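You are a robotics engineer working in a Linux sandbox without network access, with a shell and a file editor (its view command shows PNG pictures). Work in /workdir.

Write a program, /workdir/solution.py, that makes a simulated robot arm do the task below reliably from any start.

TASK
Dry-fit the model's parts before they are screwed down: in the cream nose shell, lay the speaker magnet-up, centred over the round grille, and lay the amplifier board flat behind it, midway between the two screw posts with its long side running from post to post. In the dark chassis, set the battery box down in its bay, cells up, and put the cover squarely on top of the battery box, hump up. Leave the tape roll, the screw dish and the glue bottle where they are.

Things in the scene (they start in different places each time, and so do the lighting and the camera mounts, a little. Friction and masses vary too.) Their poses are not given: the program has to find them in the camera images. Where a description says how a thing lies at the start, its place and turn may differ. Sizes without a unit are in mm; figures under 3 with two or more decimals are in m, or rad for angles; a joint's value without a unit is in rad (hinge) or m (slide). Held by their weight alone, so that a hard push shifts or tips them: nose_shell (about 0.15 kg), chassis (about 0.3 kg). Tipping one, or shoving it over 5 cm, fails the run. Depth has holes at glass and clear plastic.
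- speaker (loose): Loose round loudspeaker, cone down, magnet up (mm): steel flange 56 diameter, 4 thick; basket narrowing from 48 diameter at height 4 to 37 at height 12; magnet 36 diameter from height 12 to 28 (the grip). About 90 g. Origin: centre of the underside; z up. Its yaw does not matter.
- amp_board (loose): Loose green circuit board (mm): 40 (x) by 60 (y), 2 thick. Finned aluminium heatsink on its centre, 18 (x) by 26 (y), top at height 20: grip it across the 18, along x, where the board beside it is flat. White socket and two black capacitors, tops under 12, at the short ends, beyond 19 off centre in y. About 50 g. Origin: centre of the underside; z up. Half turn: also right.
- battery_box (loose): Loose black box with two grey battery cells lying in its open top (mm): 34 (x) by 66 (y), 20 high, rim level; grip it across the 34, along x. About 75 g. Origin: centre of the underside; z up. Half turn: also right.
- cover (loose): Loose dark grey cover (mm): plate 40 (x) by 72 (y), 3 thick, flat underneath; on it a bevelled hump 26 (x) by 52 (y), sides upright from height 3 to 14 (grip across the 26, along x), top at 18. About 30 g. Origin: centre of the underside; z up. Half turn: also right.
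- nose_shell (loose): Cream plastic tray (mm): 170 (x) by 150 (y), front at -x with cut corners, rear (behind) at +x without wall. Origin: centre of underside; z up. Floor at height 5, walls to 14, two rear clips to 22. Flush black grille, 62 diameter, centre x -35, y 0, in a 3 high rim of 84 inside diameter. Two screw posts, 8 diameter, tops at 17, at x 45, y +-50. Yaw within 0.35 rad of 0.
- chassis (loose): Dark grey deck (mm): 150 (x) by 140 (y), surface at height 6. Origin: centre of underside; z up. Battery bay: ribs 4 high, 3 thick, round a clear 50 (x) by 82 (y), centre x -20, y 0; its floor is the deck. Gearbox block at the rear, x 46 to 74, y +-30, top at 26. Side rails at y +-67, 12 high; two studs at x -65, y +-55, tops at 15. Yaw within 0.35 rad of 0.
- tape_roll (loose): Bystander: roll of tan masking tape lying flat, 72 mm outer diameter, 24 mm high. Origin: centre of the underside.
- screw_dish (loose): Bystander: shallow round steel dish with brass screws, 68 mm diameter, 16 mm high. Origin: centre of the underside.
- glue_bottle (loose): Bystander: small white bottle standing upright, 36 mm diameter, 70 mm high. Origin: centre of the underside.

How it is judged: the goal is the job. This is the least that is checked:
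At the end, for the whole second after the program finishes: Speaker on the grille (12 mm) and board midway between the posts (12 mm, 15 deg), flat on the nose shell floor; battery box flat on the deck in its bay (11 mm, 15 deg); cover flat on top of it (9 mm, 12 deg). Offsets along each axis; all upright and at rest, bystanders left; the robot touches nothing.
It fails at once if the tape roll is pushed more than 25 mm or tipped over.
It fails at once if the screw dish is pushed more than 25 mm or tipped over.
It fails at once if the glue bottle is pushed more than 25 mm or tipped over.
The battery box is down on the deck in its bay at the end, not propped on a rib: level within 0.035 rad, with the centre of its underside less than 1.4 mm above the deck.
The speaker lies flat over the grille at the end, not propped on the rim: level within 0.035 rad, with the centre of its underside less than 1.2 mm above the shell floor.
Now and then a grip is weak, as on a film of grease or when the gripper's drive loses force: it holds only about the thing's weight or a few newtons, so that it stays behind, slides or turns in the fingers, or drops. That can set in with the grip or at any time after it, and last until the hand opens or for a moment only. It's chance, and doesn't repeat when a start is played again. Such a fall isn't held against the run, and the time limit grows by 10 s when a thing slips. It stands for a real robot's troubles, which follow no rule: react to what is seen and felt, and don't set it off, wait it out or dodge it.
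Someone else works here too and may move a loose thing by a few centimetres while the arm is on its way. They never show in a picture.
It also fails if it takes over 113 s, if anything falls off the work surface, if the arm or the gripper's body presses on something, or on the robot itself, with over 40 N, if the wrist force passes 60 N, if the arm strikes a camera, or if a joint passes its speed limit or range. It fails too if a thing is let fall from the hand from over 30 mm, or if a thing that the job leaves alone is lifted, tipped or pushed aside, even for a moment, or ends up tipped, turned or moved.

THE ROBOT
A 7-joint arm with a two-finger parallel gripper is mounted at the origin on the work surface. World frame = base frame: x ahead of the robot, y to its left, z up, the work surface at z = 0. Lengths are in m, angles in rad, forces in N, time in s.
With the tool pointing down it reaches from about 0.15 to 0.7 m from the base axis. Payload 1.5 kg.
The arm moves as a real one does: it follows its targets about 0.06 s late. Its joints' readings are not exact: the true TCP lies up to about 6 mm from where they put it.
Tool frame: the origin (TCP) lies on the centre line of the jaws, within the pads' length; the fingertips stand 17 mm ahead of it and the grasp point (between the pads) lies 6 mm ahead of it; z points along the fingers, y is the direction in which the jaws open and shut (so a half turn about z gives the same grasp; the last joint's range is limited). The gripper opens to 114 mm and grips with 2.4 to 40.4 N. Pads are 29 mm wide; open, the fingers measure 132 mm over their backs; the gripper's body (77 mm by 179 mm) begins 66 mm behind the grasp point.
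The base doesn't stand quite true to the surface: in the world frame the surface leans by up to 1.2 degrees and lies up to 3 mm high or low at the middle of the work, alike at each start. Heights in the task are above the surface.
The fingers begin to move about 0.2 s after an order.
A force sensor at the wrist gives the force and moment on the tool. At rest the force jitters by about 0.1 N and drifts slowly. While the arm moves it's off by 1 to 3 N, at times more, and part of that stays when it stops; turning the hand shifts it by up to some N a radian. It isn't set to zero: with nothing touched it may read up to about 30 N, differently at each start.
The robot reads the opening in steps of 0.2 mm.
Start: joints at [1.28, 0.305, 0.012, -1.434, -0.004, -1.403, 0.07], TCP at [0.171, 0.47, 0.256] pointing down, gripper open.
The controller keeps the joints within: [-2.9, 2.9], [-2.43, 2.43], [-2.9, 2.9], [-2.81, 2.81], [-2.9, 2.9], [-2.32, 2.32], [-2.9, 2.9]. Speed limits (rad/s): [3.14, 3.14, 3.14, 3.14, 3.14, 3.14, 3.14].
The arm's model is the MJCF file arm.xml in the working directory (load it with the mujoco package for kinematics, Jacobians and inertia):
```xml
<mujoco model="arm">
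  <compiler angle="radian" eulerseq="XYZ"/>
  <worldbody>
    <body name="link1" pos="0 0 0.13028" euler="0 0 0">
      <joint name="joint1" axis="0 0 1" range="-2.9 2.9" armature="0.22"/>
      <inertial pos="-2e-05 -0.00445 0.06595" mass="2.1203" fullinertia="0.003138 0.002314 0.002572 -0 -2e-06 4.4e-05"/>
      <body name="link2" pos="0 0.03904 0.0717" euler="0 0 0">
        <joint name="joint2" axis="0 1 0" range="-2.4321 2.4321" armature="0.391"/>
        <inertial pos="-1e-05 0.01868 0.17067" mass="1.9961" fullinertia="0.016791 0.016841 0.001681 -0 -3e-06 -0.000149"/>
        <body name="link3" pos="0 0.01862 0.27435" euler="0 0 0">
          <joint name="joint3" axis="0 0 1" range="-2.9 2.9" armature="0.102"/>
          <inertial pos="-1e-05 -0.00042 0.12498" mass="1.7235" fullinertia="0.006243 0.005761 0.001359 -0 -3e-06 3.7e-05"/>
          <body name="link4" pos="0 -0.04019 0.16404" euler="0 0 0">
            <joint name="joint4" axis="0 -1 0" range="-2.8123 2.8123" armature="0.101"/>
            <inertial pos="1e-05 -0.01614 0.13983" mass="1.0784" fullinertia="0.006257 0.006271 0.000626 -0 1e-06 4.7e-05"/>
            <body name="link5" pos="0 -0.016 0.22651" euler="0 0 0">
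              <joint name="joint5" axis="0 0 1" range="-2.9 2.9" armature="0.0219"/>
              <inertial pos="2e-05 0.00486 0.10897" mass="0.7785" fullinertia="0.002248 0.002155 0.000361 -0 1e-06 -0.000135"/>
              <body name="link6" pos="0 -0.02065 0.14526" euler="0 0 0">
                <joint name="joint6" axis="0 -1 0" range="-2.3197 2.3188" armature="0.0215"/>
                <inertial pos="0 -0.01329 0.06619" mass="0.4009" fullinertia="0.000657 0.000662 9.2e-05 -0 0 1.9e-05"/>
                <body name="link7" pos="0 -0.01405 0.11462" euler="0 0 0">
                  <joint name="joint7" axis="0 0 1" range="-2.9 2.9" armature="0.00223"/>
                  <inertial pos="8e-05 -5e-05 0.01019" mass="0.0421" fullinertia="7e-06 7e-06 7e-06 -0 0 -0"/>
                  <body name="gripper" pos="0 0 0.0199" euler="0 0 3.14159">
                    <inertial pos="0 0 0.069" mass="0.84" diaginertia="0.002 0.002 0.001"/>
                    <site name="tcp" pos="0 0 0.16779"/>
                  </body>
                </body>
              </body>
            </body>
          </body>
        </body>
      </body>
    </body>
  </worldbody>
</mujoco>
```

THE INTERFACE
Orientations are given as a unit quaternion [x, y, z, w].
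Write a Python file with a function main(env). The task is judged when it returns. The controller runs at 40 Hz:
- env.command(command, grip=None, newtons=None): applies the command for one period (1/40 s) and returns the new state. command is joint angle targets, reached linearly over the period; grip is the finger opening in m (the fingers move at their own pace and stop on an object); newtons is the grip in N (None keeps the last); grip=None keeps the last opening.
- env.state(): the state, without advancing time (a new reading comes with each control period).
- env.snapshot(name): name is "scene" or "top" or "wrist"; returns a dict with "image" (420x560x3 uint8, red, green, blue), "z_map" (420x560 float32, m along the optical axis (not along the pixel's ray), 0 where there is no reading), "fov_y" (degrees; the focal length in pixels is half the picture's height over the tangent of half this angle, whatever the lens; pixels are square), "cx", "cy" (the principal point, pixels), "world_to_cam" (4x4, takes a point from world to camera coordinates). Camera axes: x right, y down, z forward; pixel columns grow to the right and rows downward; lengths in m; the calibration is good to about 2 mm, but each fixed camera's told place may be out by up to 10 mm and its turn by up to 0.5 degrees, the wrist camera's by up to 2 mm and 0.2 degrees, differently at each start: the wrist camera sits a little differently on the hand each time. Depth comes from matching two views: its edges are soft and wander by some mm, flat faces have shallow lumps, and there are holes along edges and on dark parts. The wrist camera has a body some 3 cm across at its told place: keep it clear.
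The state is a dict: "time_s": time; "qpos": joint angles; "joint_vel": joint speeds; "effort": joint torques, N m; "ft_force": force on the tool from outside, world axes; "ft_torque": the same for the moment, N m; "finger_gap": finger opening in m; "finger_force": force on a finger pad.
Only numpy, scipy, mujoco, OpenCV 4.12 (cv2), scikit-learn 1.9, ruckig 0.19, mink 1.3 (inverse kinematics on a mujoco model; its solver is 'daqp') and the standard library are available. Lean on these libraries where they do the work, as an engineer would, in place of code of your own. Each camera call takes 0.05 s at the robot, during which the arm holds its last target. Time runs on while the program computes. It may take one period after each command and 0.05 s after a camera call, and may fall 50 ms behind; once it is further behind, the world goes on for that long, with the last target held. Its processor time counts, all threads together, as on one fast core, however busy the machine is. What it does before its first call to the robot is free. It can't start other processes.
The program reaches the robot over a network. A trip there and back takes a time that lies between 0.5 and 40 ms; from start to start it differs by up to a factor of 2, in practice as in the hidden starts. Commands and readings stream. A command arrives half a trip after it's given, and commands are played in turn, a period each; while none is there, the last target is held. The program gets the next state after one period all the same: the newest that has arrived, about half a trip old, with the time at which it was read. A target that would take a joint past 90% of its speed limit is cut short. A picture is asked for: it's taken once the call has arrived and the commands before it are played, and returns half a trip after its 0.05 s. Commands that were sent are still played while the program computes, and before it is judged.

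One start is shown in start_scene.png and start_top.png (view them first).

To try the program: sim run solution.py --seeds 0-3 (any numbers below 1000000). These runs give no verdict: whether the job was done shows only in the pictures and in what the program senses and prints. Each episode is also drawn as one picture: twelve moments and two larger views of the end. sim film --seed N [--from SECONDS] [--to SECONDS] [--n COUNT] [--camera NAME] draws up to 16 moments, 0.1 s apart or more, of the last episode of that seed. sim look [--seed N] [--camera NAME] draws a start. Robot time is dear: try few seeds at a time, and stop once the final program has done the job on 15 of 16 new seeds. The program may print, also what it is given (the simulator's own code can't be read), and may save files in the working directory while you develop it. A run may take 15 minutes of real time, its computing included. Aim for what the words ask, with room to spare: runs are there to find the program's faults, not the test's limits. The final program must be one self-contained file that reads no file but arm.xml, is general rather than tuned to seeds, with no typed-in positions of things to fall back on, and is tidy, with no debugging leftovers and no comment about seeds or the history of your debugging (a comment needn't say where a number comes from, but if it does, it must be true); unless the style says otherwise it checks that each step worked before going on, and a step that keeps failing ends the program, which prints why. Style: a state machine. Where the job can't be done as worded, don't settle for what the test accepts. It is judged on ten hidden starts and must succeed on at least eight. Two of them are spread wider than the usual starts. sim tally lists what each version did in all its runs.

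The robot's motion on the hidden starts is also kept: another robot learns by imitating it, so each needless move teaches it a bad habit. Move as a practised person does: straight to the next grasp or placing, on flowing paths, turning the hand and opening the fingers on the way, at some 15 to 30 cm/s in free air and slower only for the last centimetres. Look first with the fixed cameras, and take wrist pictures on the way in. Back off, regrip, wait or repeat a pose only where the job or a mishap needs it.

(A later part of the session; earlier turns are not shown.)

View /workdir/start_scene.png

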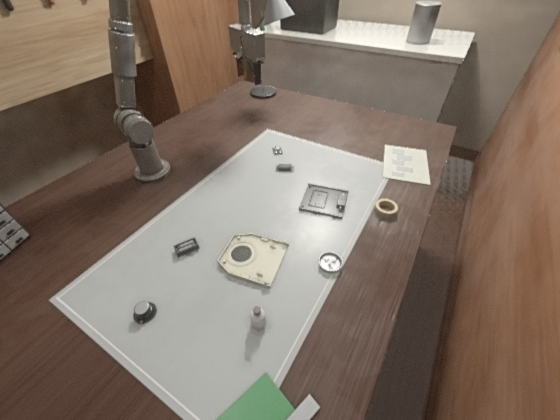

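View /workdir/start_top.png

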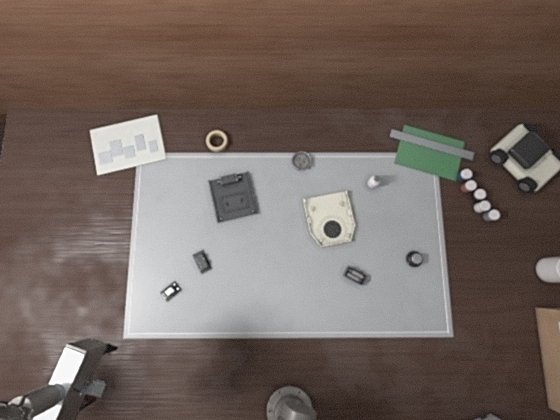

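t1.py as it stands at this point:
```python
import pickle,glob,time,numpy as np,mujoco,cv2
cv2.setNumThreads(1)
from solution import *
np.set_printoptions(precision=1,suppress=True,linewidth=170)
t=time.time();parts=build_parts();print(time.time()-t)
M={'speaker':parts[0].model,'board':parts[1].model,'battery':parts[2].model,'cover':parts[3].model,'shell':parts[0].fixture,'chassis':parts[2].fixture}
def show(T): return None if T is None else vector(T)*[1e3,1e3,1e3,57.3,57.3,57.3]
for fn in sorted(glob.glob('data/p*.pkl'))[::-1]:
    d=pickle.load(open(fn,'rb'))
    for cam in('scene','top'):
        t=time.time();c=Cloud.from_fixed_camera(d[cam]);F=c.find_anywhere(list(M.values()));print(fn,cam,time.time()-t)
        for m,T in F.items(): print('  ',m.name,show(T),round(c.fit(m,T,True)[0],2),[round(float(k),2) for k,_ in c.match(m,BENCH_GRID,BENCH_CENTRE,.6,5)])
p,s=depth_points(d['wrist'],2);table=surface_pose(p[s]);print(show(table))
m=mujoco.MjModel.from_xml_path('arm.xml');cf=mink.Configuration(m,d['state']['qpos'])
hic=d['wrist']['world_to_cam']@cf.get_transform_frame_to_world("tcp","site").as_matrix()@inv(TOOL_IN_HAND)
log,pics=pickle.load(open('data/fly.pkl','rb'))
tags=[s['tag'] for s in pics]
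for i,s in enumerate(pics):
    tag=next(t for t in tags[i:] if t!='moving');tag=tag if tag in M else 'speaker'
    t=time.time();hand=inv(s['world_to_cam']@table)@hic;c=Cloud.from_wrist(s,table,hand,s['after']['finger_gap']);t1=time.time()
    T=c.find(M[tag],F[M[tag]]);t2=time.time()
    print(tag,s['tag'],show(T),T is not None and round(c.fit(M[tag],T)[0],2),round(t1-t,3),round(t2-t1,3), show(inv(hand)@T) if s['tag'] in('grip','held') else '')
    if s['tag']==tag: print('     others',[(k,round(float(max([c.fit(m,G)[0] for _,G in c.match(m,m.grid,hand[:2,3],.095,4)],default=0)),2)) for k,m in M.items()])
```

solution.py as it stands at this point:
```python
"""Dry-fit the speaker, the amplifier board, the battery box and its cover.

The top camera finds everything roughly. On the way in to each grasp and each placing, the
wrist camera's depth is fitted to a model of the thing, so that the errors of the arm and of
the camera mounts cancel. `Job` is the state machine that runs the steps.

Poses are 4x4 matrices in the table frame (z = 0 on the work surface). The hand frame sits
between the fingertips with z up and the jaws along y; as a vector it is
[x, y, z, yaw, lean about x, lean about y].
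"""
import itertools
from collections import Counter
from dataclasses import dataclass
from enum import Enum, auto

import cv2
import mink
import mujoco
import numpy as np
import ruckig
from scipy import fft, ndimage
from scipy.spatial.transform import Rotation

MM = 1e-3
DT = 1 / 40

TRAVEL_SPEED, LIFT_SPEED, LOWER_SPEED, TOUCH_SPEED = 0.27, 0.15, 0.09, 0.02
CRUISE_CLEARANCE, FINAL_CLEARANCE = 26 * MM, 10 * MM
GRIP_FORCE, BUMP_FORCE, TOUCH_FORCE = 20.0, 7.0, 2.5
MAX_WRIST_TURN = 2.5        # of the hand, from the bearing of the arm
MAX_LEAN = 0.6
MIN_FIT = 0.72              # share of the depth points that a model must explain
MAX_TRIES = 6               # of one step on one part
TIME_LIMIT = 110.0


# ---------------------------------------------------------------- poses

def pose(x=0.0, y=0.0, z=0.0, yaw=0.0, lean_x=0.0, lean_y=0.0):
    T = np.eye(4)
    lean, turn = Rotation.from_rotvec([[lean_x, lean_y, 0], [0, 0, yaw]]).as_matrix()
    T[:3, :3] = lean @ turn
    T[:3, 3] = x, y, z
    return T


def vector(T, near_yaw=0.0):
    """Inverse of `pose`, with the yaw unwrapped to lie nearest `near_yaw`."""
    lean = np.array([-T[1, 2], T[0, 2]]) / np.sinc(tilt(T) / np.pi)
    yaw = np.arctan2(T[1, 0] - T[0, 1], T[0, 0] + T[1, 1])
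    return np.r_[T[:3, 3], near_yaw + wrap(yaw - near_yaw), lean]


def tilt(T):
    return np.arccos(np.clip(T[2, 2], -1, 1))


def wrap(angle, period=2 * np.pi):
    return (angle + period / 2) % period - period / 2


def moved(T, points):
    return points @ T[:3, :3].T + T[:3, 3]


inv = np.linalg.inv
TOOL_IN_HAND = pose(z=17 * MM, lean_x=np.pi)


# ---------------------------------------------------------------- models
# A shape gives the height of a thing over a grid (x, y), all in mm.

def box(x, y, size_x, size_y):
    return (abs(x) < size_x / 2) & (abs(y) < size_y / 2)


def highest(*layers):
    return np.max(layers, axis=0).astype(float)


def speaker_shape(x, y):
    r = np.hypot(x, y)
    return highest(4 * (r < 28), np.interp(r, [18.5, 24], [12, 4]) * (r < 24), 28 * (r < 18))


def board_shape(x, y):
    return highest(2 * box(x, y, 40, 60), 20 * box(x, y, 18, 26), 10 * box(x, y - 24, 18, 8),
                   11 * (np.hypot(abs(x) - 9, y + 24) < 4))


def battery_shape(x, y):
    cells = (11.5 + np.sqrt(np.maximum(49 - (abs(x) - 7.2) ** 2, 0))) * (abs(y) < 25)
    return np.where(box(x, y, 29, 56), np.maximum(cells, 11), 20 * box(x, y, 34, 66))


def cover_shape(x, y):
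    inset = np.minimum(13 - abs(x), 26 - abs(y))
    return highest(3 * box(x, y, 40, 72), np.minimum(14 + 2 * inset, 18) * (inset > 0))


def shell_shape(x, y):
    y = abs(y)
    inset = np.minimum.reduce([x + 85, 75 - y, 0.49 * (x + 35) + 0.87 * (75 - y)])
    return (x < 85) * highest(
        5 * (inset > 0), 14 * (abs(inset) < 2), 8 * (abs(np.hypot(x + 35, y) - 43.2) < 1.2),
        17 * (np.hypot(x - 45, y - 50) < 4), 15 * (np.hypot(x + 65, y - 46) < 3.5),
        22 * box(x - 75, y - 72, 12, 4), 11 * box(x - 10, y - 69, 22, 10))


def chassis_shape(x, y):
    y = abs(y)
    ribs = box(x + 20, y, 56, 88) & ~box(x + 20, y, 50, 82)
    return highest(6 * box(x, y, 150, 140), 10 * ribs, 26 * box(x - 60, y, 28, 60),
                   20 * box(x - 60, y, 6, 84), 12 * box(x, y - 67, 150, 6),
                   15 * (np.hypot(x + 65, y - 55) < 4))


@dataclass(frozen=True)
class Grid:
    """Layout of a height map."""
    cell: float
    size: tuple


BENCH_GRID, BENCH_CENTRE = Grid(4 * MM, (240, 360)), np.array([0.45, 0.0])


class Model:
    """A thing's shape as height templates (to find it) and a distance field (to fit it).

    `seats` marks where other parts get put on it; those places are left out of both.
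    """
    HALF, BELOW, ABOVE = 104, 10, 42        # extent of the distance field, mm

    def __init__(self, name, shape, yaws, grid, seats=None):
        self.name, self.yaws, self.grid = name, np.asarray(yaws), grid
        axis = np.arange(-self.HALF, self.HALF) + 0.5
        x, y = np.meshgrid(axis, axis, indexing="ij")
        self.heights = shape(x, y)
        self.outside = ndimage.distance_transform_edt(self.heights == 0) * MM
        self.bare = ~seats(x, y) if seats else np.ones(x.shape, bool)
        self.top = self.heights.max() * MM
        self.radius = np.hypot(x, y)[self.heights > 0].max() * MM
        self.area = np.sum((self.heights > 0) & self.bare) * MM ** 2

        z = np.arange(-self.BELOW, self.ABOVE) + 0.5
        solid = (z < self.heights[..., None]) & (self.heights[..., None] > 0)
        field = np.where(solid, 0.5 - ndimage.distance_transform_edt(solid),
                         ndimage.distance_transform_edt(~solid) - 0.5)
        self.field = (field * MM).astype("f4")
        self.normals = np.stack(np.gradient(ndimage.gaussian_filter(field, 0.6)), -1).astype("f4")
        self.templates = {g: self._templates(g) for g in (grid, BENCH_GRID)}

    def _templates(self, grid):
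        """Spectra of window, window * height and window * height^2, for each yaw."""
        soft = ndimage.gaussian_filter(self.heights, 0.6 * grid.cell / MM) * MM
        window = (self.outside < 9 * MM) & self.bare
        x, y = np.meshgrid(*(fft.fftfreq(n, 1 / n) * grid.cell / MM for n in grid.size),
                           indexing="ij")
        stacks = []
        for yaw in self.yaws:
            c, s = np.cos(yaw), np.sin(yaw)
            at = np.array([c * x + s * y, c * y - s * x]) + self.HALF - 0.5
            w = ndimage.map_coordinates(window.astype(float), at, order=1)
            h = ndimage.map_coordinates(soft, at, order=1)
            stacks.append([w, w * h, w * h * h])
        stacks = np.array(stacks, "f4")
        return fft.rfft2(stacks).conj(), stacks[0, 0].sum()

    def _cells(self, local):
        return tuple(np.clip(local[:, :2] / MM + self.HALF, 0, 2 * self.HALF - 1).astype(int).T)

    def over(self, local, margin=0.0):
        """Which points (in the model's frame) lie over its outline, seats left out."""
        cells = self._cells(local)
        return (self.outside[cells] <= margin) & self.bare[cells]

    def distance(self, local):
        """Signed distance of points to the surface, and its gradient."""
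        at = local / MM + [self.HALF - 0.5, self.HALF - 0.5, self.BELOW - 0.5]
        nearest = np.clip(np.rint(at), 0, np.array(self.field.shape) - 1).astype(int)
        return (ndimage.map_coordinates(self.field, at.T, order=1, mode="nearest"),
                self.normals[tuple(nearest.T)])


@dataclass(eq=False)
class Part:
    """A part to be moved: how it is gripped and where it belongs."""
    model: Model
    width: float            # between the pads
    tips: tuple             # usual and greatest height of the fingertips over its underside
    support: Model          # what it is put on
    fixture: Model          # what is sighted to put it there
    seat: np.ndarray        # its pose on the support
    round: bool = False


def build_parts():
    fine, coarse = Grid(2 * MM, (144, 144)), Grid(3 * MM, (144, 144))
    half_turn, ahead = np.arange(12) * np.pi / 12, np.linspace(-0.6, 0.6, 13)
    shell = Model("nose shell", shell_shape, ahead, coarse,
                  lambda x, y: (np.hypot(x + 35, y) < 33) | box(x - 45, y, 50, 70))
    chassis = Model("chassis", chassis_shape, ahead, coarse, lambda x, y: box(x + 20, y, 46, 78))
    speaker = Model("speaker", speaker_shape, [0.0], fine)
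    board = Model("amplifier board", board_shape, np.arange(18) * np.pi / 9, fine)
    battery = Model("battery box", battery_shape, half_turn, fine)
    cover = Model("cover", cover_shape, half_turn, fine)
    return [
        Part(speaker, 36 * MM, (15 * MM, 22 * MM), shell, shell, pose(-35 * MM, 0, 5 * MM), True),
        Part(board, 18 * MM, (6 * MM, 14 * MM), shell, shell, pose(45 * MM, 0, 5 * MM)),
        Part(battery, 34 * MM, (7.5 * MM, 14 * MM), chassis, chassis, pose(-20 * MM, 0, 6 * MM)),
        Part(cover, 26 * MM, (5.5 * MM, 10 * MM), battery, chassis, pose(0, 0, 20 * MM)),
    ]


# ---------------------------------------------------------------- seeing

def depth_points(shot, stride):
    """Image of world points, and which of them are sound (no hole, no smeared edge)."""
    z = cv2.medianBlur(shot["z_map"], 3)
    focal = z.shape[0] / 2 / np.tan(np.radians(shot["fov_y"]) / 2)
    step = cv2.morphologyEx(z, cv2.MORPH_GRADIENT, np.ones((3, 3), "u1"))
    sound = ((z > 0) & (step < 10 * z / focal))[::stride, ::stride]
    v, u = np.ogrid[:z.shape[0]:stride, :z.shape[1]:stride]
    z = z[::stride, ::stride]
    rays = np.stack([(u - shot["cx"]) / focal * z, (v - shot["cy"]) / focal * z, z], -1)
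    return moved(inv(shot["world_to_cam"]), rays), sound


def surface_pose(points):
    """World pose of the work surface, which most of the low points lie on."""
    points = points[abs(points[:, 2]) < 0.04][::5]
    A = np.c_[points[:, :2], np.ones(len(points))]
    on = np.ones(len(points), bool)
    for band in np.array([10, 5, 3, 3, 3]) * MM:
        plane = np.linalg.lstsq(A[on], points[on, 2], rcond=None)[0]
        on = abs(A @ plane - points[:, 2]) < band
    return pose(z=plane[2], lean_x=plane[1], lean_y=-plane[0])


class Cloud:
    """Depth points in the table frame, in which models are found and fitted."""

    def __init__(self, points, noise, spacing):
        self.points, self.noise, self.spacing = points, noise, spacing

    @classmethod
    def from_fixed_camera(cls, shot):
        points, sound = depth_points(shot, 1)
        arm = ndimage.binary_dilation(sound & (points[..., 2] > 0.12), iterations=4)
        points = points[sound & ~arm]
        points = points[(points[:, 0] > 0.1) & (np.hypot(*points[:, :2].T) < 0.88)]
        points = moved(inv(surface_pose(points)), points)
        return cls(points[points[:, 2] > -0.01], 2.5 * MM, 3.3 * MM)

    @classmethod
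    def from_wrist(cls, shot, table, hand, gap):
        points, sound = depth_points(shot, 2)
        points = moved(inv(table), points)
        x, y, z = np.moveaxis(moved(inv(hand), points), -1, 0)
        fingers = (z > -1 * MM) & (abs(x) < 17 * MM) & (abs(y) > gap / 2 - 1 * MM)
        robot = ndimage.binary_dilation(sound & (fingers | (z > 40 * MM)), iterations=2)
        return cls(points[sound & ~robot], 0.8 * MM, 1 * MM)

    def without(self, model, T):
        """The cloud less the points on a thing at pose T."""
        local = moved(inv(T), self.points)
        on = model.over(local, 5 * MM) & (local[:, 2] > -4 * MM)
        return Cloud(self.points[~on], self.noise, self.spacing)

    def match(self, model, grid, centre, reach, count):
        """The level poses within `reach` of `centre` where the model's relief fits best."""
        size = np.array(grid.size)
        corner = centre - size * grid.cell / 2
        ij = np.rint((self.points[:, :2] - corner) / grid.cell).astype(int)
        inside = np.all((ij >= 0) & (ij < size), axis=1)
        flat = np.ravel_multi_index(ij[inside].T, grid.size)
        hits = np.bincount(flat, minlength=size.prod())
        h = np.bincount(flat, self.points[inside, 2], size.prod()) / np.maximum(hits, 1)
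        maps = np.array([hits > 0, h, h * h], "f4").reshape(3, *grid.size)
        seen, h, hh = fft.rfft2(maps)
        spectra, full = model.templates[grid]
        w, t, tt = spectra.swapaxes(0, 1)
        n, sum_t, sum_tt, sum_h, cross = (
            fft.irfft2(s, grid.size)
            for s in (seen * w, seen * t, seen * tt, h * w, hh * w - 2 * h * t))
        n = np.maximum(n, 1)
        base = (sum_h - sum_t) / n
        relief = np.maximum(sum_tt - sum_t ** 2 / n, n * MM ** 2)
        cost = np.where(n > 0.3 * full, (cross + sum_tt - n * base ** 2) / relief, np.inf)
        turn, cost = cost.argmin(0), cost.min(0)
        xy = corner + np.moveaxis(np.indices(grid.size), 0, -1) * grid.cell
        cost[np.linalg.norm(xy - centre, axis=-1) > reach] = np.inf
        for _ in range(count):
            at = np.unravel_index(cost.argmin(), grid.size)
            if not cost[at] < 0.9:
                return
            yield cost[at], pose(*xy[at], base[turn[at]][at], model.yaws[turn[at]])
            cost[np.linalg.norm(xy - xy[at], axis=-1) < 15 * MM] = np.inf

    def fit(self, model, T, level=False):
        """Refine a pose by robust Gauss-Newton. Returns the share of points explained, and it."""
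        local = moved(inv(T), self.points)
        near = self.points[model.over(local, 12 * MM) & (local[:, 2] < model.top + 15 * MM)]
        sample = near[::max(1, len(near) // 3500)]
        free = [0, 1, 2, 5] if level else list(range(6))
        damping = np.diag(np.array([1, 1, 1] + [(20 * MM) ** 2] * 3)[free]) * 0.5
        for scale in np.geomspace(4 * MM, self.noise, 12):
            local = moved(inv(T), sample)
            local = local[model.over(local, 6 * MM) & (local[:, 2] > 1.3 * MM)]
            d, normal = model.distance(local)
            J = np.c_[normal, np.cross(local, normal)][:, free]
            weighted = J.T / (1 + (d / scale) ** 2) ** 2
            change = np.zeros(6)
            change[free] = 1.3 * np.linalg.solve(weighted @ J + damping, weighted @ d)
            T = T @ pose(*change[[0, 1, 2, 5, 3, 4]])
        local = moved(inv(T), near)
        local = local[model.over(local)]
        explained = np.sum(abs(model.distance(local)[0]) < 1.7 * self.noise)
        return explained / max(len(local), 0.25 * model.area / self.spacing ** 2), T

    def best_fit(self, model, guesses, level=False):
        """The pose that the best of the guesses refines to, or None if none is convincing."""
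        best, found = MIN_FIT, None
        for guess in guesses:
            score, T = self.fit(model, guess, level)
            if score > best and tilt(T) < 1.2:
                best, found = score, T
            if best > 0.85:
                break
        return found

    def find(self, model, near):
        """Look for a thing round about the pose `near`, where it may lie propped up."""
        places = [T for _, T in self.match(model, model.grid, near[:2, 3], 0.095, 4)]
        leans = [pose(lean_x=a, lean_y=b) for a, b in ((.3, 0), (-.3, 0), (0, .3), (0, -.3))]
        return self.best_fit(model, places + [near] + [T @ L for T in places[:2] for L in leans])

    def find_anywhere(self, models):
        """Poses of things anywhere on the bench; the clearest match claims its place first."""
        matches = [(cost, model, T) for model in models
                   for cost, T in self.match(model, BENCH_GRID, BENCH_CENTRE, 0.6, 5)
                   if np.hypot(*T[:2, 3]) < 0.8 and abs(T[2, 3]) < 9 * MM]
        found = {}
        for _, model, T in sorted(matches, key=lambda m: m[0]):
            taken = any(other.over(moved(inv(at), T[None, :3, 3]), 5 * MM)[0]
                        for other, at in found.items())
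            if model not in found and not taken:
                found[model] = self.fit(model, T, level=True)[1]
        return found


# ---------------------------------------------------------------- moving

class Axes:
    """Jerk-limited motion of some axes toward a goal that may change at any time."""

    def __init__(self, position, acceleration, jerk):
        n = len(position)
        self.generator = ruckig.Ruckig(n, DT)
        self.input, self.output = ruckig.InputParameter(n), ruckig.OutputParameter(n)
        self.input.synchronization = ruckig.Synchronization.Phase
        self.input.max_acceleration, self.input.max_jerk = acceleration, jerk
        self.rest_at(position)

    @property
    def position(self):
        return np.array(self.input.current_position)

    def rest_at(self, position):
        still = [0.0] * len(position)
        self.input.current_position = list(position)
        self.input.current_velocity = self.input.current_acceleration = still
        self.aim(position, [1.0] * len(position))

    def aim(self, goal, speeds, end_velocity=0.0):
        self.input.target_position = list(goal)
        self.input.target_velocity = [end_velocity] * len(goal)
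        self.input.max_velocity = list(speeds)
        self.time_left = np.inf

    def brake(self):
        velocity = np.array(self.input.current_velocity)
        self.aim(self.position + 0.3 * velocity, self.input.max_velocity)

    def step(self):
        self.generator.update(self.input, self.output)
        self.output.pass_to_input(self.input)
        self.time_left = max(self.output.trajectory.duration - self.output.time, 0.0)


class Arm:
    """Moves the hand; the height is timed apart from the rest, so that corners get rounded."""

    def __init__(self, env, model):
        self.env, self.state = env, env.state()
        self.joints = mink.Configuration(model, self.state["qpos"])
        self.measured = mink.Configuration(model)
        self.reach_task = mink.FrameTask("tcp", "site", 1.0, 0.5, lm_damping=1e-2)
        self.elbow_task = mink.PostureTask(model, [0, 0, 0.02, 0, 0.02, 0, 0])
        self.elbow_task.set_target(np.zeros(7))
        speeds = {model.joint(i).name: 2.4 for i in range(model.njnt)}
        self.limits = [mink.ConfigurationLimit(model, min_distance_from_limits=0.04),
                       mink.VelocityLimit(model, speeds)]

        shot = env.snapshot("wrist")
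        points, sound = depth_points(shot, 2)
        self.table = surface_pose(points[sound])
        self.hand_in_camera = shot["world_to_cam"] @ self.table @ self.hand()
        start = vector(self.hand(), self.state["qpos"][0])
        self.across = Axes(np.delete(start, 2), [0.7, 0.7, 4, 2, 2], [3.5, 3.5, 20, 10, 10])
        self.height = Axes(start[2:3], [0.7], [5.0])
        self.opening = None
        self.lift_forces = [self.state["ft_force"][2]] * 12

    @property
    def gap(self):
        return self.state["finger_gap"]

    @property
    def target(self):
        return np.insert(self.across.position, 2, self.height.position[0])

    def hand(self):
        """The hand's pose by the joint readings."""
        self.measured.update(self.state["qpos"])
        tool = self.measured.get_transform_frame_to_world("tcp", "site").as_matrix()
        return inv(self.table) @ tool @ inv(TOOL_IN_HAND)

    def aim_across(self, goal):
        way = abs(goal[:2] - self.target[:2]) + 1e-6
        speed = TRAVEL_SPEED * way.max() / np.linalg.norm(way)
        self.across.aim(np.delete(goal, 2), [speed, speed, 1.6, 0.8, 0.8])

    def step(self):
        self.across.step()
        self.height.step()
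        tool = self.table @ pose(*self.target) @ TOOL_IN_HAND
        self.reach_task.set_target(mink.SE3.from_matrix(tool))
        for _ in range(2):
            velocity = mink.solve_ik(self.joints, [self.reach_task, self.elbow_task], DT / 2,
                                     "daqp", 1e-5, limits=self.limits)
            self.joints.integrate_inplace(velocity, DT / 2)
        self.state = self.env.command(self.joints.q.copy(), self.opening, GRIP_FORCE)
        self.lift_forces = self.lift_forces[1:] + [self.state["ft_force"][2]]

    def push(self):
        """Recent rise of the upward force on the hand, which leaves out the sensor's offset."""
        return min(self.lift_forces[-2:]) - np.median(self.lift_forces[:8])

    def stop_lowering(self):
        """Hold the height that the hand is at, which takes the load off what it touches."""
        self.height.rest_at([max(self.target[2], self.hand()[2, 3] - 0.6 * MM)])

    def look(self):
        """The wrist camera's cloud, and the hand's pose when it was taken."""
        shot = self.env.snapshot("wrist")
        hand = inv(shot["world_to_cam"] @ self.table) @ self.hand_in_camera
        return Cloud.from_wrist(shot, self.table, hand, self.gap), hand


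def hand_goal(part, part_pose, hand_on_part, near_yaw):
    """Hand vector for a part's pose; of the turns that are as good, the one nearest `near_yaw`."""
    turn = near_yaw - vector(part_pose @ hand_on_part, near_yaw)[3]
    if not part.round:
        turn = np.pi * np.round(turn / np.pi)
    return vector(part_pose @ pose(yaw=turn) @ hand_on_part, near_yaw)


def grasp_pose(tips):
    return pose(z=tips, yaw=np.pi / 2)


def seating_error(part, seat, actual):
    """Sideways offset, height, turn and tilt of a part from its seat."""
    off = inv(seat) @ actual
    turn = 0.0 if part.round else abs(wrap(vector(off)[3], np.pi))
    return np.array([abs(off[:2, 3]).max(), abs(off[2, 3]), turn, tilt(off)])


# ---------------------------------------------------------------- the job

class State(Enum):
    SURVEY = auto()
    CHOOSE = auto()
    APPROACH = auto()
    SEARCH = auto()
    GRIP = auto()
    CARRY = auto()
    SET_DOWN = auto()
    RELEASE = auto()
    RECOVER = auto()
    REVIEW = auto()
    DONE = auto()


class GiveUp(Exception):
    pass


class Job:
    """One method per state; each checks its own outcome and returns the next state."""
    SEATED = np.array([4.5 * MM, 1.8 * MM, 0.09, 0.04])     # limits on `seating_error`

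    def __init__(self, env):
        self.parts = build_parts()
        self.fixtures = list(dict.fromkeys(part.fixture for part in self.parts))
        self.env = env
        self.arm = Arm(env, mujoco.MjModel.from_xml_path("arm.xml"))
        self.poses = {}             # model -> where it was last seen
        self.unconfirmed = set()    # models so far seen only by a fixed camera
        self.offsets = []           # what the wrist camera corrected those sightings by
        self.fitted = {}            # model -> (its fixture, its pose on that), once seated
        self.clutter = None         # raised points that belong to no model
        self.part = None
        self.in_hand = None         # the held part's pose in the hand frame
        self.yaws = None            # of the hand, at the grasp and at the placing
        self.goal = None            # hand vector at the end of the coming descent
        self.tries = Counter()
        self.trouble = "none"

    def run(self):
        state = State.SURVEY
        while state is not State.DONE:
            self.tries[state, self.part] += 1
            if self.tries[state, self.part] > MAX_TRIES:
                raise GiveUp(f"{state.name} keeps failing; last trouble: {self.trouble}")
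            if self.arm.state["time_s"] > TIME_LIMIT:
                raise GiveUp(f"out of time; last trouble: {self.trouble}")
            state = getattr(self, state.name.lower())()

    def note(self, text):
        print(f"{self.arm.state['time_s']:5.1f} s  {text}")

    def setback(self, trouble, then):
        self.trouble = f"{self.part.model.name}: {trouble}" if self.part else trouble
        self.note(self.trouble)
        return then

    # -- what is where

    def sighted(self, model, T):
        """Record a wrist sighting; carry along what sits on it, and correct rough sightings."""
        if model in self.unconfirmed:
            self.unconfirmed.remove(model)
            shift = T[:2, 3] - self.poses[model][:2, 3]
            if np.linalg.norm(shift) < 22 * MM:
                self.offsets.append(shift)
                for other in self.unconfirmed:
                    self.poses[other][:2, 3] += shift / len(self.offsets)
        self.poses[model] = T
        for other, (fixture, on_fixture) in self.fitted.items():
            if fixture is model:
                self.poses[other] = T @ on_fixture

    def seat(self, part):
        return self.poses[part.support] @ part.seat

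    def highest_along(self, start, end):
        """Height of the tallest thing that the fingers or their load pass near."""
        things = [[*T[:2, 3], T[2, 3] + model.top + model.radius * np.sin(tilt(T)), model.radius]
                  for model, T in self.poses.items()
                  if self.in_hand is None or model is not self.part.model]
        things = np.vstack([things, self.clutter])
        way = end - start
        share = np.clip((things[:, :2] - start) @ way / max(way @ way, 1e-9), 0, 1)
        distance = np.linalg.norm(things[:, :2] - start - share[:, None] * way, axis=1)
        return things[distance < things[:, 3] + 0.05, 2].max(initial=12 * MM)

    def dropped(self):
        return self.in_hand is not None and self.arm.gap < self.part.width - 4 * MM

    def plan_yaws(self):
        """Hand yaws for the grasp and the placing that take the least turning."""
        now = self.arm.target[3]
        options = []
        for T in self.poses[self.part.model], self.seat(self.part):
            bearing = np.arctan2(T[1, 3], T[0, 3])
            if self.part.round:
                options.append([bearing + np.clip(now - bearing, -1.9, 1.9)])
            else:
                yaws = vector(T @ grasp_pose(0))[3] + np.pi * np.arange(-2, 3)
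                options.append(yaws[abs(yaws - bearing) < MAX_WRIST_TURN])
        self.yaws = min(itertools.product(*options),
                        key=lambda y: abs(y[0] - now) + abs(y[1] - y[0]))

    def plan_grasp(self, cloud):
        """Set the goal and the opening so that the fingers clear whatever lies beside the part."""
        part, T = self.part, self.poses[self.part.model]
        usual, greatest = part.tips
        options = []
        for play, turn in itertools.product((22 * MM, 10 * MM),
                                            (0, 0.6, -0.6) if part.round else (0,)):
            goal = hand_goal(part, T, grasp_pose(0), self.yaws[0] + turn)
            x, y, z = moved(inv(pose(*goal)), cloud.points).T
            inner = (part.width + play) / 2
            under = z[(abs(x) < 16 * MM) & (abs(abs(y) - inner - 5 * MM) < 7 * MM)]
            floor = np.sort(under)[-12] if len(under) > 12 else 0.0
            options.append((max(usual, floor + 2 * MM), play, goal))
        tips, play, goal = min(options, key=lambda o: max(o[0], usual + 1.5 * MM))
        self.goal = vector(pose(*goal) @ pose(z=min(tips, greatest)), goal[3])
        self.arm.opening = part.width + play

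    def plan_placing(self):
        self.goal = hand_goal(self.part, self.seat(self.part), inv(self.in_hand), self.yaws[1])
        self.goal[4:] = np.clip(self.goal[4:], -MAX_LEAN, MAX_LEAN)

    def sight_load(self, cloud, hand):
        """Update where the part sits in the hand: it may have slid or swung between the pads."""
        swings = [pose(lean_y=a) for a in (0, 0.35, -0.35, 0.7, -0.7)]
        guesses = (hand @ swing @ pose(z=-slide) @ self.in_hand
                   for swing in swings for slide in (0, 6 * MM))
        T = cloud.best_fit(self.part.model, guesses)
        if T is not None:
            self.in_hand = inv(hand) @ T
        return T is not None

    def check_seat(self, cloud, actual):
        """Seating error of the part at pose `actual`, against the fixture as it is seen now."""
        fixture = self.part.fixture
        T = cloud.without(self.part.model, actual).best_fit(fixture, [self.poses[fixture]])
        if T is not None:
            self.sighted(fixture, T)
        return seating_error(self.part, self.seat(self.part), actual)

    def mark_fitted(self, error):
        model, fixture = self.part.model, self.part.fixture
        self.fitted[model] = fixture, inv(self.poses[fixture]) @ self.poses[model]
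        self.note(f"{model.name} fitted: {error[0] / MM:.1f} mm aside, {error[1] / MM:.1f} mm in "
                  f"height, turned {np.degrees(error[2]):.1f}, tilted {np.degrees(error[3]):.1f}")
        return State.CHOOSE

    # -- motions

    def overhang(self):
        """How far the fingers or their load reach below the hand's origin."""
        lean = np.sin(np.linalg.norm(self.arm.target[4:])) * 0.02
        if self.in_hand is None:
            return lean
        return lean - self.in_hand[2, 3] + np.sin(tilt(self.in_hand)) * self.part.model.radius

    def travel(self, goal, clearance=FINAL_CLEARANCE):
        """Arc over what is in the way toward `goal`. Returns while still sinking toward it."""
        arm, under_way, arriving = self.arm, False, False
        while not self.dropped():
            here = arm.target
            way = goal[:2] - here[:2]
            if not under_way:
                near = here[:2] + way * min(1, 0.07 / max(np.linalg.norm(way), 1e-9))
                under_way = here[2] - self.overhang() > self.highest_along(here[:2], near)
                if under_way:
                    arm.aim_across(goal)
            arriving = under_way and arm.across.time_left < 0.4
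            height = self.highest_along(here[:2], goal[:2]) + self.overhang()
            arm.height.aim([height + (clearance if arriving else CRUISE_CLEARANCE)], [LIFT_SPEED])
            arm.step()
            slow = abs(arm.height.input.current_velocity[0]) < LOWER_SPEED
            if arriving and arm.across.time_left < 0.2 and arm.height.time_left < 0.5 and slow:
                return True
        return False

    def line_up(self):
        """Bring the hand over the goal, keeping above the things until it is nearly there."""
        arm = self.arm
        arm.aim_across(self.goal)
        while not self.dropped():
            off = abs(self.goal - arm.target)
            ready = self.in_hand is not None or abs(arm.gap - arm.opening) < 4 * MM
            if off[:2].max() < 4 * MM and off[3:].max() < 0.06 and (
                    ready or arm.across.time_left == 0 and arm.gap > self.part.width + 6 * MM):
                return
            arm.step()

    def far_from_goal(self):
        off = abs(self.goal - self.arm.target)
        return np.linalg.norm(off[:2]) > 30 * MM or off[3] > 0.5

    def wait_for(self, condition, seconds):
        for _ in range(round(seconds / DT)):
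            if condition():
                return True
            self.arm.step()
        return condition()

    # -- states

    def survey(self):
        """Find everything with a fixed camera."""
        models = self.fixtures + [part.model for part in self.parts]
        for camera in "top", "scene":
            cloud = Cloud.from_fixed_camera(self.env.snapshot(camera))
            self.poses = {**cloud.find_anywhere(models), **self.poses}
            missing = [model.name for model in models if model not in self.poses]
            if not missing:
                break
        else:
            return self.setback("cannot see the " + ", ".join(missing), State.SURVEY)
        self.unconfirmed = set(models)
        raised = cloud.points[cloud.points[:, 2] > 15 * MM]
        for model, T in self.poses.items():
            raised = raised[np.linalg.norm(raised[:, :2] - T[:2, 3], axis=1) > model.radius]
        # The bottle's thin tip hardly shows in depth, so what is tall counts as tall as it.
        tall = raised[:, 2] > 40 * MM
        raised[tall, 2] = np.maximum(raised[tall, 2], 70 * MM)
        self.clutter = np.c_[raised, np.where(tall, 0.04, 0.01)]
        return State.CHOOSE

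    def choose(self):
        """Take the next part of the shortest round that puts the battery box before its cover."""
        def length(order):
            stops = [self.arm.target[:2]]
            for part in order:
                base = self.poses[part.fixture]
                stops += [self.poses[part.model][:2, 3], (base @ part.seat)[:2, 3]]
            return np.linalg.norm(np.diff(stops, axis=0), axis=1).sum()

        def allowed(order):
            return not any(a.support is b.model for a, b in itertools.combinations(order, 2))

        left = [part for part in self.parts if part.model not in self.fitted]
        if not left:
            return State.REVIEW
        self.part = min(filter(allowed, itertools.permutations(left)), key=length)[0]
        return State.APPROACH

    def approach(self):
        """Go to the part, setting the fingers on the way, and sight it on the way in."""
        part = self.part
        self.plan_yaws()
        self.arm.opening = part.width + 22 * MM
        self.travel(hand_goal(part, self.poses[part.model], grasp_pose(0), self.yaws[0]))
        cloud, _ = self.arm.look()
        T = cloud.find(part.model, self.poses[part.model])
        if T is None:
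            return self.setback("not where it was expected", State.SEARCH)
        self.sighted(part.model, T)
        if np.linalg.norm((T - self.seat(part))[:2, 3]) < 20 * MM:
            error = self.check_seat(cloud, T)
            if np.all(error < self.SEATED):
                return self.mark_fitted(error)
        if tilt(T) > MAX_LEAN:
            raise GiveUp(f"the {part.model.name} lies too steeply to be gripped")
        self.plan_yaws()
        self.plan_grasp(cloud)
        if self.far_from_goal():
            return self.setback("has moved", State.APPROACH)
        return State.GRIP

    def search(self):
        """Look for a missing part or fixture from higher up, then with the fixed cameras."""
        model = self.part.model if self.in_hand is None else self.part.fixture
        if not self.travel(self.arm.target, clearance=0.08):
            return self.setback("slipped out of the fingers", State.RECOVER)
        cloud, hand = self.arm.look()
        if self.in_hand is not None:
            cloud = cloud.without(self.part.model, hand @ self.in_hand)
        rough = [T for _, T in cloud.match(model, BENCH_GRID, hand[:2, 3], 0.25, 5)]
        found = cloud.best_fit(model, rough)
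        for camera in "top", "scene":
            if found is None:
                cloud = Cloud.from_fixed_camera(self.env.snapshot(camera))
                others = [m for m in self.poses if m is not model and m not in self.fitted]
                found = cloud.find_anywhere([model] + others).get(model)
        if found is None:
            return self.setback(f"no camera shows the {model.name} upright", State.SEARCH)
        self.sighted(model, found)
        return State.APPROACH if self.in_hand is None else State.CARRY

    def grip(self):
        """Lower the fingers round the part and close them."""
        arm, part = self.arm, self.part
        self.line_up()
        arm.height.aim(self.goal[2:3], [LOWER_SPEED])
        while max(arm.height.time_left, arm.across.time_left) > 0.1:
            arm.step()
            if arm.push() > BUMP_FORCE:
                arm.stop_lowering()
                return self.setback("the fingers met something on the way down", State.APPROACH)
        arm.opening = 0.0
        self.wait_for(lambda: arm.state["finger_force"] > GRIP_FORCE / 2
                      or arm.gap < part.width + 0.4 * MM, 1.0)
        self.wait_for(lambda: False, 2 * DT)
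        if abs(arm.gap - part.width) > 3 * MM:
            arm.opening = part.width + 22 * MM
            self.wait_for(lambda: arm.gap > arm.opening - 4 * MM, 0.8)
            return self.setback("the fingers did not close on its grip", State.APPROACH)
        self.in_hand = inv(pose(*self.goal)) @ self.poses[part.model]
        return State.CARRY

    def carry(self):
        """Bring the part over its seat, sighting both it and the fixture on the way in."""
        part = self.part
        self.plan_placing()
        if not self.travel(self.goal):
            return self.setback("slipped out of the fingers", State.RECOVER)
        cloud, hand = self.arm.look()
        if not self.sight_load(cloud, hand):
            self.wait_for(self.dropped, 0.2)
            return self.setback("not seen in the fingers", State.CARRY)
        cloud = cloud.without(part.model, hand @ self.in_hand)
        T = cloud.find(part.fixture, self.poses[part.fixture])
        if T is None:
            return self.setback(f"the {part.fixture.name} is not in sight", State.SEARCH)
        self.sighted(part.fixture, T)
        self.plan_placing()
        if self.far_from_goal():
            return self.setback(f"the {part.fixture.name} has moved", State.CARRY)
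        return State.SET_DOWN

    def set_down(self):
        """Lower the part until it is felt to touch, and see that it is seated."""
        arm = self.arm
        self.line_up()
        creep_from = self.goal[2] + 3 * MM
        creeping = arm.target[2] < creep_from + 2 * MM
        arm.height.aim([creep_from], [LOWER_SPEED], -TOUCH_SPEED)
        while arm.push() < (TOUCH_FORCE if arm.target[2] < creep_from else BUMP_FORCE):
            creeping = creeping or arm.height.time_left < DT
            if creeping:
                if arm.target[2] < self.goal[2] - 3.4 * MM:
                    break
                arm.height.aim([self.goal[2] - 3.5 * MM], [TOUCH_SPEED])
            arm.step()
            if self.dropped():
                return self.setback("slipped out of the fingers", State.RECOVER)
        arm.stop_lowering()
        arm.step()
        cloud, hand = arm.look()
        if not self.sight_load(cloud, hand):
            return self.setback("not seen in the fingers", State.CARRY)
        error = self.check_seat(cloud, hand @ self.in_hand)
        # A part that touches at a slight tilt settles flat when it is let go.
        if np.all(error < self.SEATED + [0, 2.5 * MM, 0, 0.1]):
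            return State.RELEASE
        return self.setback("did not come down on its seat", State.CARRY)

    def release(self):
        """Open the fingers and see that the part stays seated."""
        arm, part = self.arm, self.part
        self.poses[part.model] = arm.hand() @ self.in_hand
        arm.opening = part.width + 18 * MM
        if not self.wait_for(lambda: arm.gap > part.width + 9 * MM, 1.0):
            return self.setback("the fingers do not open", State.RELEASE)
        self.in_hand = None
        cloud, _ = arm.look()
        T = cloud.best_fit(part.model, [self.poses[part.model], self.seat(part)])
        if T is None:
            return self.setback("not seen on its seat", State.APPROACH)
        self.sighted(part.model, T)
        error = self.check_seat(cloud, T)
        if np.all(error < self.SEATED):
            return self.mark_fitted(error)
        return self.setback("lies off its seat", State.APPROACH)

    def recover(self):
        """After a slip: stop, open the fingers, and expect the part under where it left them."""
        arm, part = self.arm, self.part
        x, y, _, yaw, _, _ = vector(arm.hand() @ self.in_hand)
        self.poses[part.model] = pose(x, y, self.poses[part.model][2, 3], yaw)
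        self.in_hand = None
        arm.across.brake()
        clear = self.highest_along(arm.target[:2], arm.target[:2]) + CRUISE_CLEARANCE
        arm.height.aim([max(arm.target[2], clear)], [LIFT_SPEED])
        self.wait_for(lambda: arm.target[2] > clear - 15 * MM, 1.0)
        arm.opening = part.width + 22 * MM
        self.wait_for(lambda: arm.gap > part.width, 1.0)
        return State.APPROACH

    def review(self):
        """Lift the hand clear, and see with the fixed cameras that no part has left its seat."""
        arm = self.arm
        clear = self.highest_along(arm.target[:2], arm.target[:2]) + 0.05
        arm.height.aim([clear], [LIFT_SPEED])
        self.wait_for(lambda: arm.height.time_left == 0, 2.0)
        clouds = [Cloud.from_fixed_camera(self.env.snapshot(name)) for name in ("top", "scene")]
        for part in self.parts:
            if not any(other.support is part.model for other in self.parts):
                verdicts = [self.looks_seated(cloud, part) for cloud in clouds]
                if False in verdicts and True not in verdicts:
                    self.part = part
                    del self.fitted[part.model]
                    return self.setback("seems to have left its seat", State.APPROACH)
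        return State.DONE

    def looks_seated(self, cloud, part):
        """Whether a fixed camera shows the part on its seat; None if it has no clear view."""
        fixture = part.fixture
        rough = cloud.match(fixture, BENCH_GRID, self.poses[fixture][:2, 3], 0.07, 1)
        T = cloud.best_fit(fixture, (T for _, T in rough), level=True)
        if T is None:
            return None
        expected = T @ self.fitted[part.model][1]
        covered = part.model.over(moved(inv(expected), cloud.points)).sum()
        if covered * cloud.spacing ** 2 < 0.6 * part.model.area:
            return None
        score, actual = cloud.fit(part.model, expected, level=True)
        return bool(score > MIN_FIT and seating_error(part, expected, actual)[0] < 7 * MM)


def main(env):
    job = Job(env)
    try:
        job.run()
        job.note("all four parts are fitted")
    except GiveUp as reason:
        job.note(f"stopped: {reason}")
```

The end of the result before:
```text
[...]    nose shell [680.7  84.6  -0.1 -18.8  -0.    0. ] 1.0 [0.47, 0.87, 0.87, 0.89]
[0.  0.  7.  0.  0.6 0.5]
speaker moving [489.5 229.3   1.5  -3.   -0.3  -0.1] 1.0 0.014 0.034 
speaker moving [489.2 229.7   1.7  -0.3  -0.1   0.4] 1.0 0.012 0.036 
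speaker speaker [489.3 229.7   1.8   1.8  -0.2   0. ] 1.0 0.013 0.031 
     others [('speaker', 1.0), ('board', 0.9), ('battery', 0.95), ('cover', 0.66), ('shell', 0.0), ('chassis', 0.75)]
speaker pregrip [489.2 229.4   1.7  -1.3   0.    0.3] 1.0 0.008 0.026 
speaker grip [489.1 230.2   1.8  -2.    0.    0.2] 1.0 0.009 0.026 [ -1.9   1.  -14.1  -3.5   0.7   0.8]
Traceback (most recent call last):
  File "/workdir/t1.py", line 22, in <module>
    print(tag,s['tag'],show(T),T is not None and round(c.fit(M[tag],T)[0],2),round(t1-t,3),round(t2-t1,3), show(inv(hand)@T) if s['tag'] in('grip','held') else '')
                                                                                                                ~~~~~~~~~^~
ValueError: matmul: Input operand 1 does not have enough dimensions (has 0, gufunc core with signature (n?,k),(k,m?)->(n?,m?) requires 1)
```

```bash
cd /workdir; python - <<'E'
s=open('solution.py').read()
s=s.replace('''        self.area = np.sum((self.heights > 0) & self.bare) * MM ** 2
''','''        body = (self.heights > 0) & self.bare
        self.raised = self.heights > np.percentile(self.heights[body], 20) + 2
        self.area, self.raised_area = np.sum([body, body & self.raised], axis=(1, 2)) * MM ** 2
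''')
s=s.replace('''    def distance(self, local):''','''    def over_raised(self, local):
        return self.raised[self._cells(local)]

    def distance(self, local):''')
s=s.replace('''        explained = np.sum(abs(model.distance(local)[0]) < 1.7 * self.noise)
        return explained / max(len(local), 0.25 * model.area / self.spacing ** 2), T
''','''        explained = abs(model.distance(local)[0]) < 1.7 * self.noise
        # The raised features are scored apart, as any flat place would explain the rest.
        groups = (explained, model.area), (explained[model.over_raised(local)], model.raised_area)
        return min(group.sum() / max(len(group), 0.2 * area / self.spacing ** 2)
                   for group, area in groups), T
''')
open('solution.py','w').write(s)
s=open('t1.py').read()
s=s.replace("T=c.find(M[tag],F[M[tag]])","T=c.find(M[tag],F[M[tag]]) if s['tag']!='held' else c.best_fit(M[tag],[hand@pose(z=-.012)])")
open('t1.py','w').write(s)
E
OMP_NUM_THREADS=1 OPENBLAS_NUM_THREADS=1 python t1.py | tail -38
```

```text
   amplifier board [ 383.2 -232.8    0.6   66.4   -0.     0. ] 1.0 [0.17, 0.51, 0.61, 0.68, 0.69]
   battery box [583.2 252.7   0.9 137.3  -0.    0. ] 1.0 [0.22, 0.25, 0.37, 0.38, 0.56]
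   nose shell [672.2  81.4  -0.1 -19.   -0.    0. ] 1.0 [0.59]
data/p0.pkl top 0.6862363815307617
   speaker [499.4 234.6   0.6   3.3  -0.    0. ] 1.0 [0.04, 0.39, 0.45, 0.46, 0.51]
   cover [ 597.2 -324.2   -0.6   23.2   -0.     0. ] 1.0 [0.08, 0.34, 0.36, 0.43, 0.53]
   battery box [592.  254.3   0.3 134.9  -0.    0. ] 1.0 [0.11, 0.3, 0.35, 0.57, 0.66]
   chassis [ 580.2 -175.2   -0.3    9.5   -0.     0. ] 0.99 [0.14, 0.35, 0.4, 0.44, 0.47]
   amplifier board [ 393.7 -228.7    2.2   64.2   -0.     0. ] 0.85 [0.15, 0.63, 0.64, 0.64, 0.64]
   nose shell [680.7  84.6  -0.1 -18.8  -0.    0. ] 1.0 [0.47, 0.87, 0.87, 0.89]
[0.  0.  7.  0.  0.6 0.5]
speaker moving [489.5 229.3   1.5  -3.   -0.3  -0.1] 1.0 0.012 0.027 
speaker moving [489.2 229.7   1.7  -0.3  -0.1   0.4] 1.0 0.011 0.026 
speaker speaker [489.3 229.7   1.8   1.8  -0.2   0. ] 1.0 0.011 0.029 
     others [('speaker', 1.0), ('board', 0.48), ('battery', 0.95), ('cover', 0.66), ('shell', 0.0), ('chassis', 0.3)]
speaker pregrip [489.2 229.4   1.7  -1.3   0.    0.3] 1.0 0.007 0.022 
speaker grip [489.1 230.2   1.8  -2.    0.    0.2] 1.0 0.008 0.019 [ -1.9   1.  -14.1  -3.5   0.7   0.8]
speaker held [488.5 230.6  51.8   0.1  -0.    0.5] 0.9 0.008 0.012 [ -1.9   1.  -14.1  -1.3   0.6   1. ]
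battery moving [585.5 249.5   1.8 136.1  -0.2  -0.5] 0.96 0.008 0.027 
battery moving [585.4 249.2   1.8 136.6  -0.5  -0.7] 0.96 0.006 0.026 
battery battery [585.3 249.1   1.8 136.5  -0.6  -0.8] 0.96 0.007 0.027 
     others [('speaker', 0.74), ('board', 0.32), ('battery', 0.96), ('cover', 0.58), ('shell', 0.0), ('chassis', 0.41)]
shell moving [674.4  78.3   2.1 -19.7   0.1  -0.2] 0.98 0.007 0.042 
shell moving [674.5  78.7   2.2 -20.    0.   -0.2] 0.97 0.007 0.041 
shell shell [674.5  78.7   2.2 -19.9   0.   -0.2] 0.96 0.008 0.042 
     others [('speaker', 0.15), ('board', 0.67), ('battery', 0.79), ('cover', 0.24), ('shell', 0.95), ('chassis', 0.0)]
chassis moving [ 572.3 -180.8    2.3    8.7    0.    -0.2] 0.97 0.006 0.04 
chassis moving [ 572.3 -180.7    2.5    8.5    0.    -0.2] 0.97 0.007 0.037 
chassis chassis [ 572.  -179.9    2.5    8.9    0.    -0.2] 0.98 0.007 0.036 
     others [('speaker', 0.62), ('board', 0.29), ('battery', 0.86), ('cover', 0.73), ('shell', 0.0), ('chassis', 0.96)]
cover moving [ 587.9 -329.7    2.7   24.9   -0.1   -0.1] 0.98 0.007 0.025 
cover moving [ 587.8 -329.9    2.8   24.9    0.    -0.3] 0.98 0.007 0.026 
cover cover [ 587.7 -329.8    2.8   24.7   -0.1   -0.2] 0.98 0.007 0.025 
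     others [('speaker', 0.24), ('board', 0.35), ('battery', 0.73), ('cover', 0.99), ('shell', 0.0), ('chassis', 0.31)]
board moving [ 384.6 -234.4    2.    67.3   -0.    -0.1] 1.0 0.012 0.053 
board moving [ 384.5 -234.3    1.9   66.8   -0.2   -0.2] 1.0 0.009 0.055 
board board [ 384.5 -234.1    1.9   67.2   -0.    -0.3] 1.0 0.012 0.053 
     others [('speaker', 0.21), ('board', 1.0), ('battery', 0.27), ('cover', 0.36), ('shell', 0.0), ('chassis', 0.46)]
```

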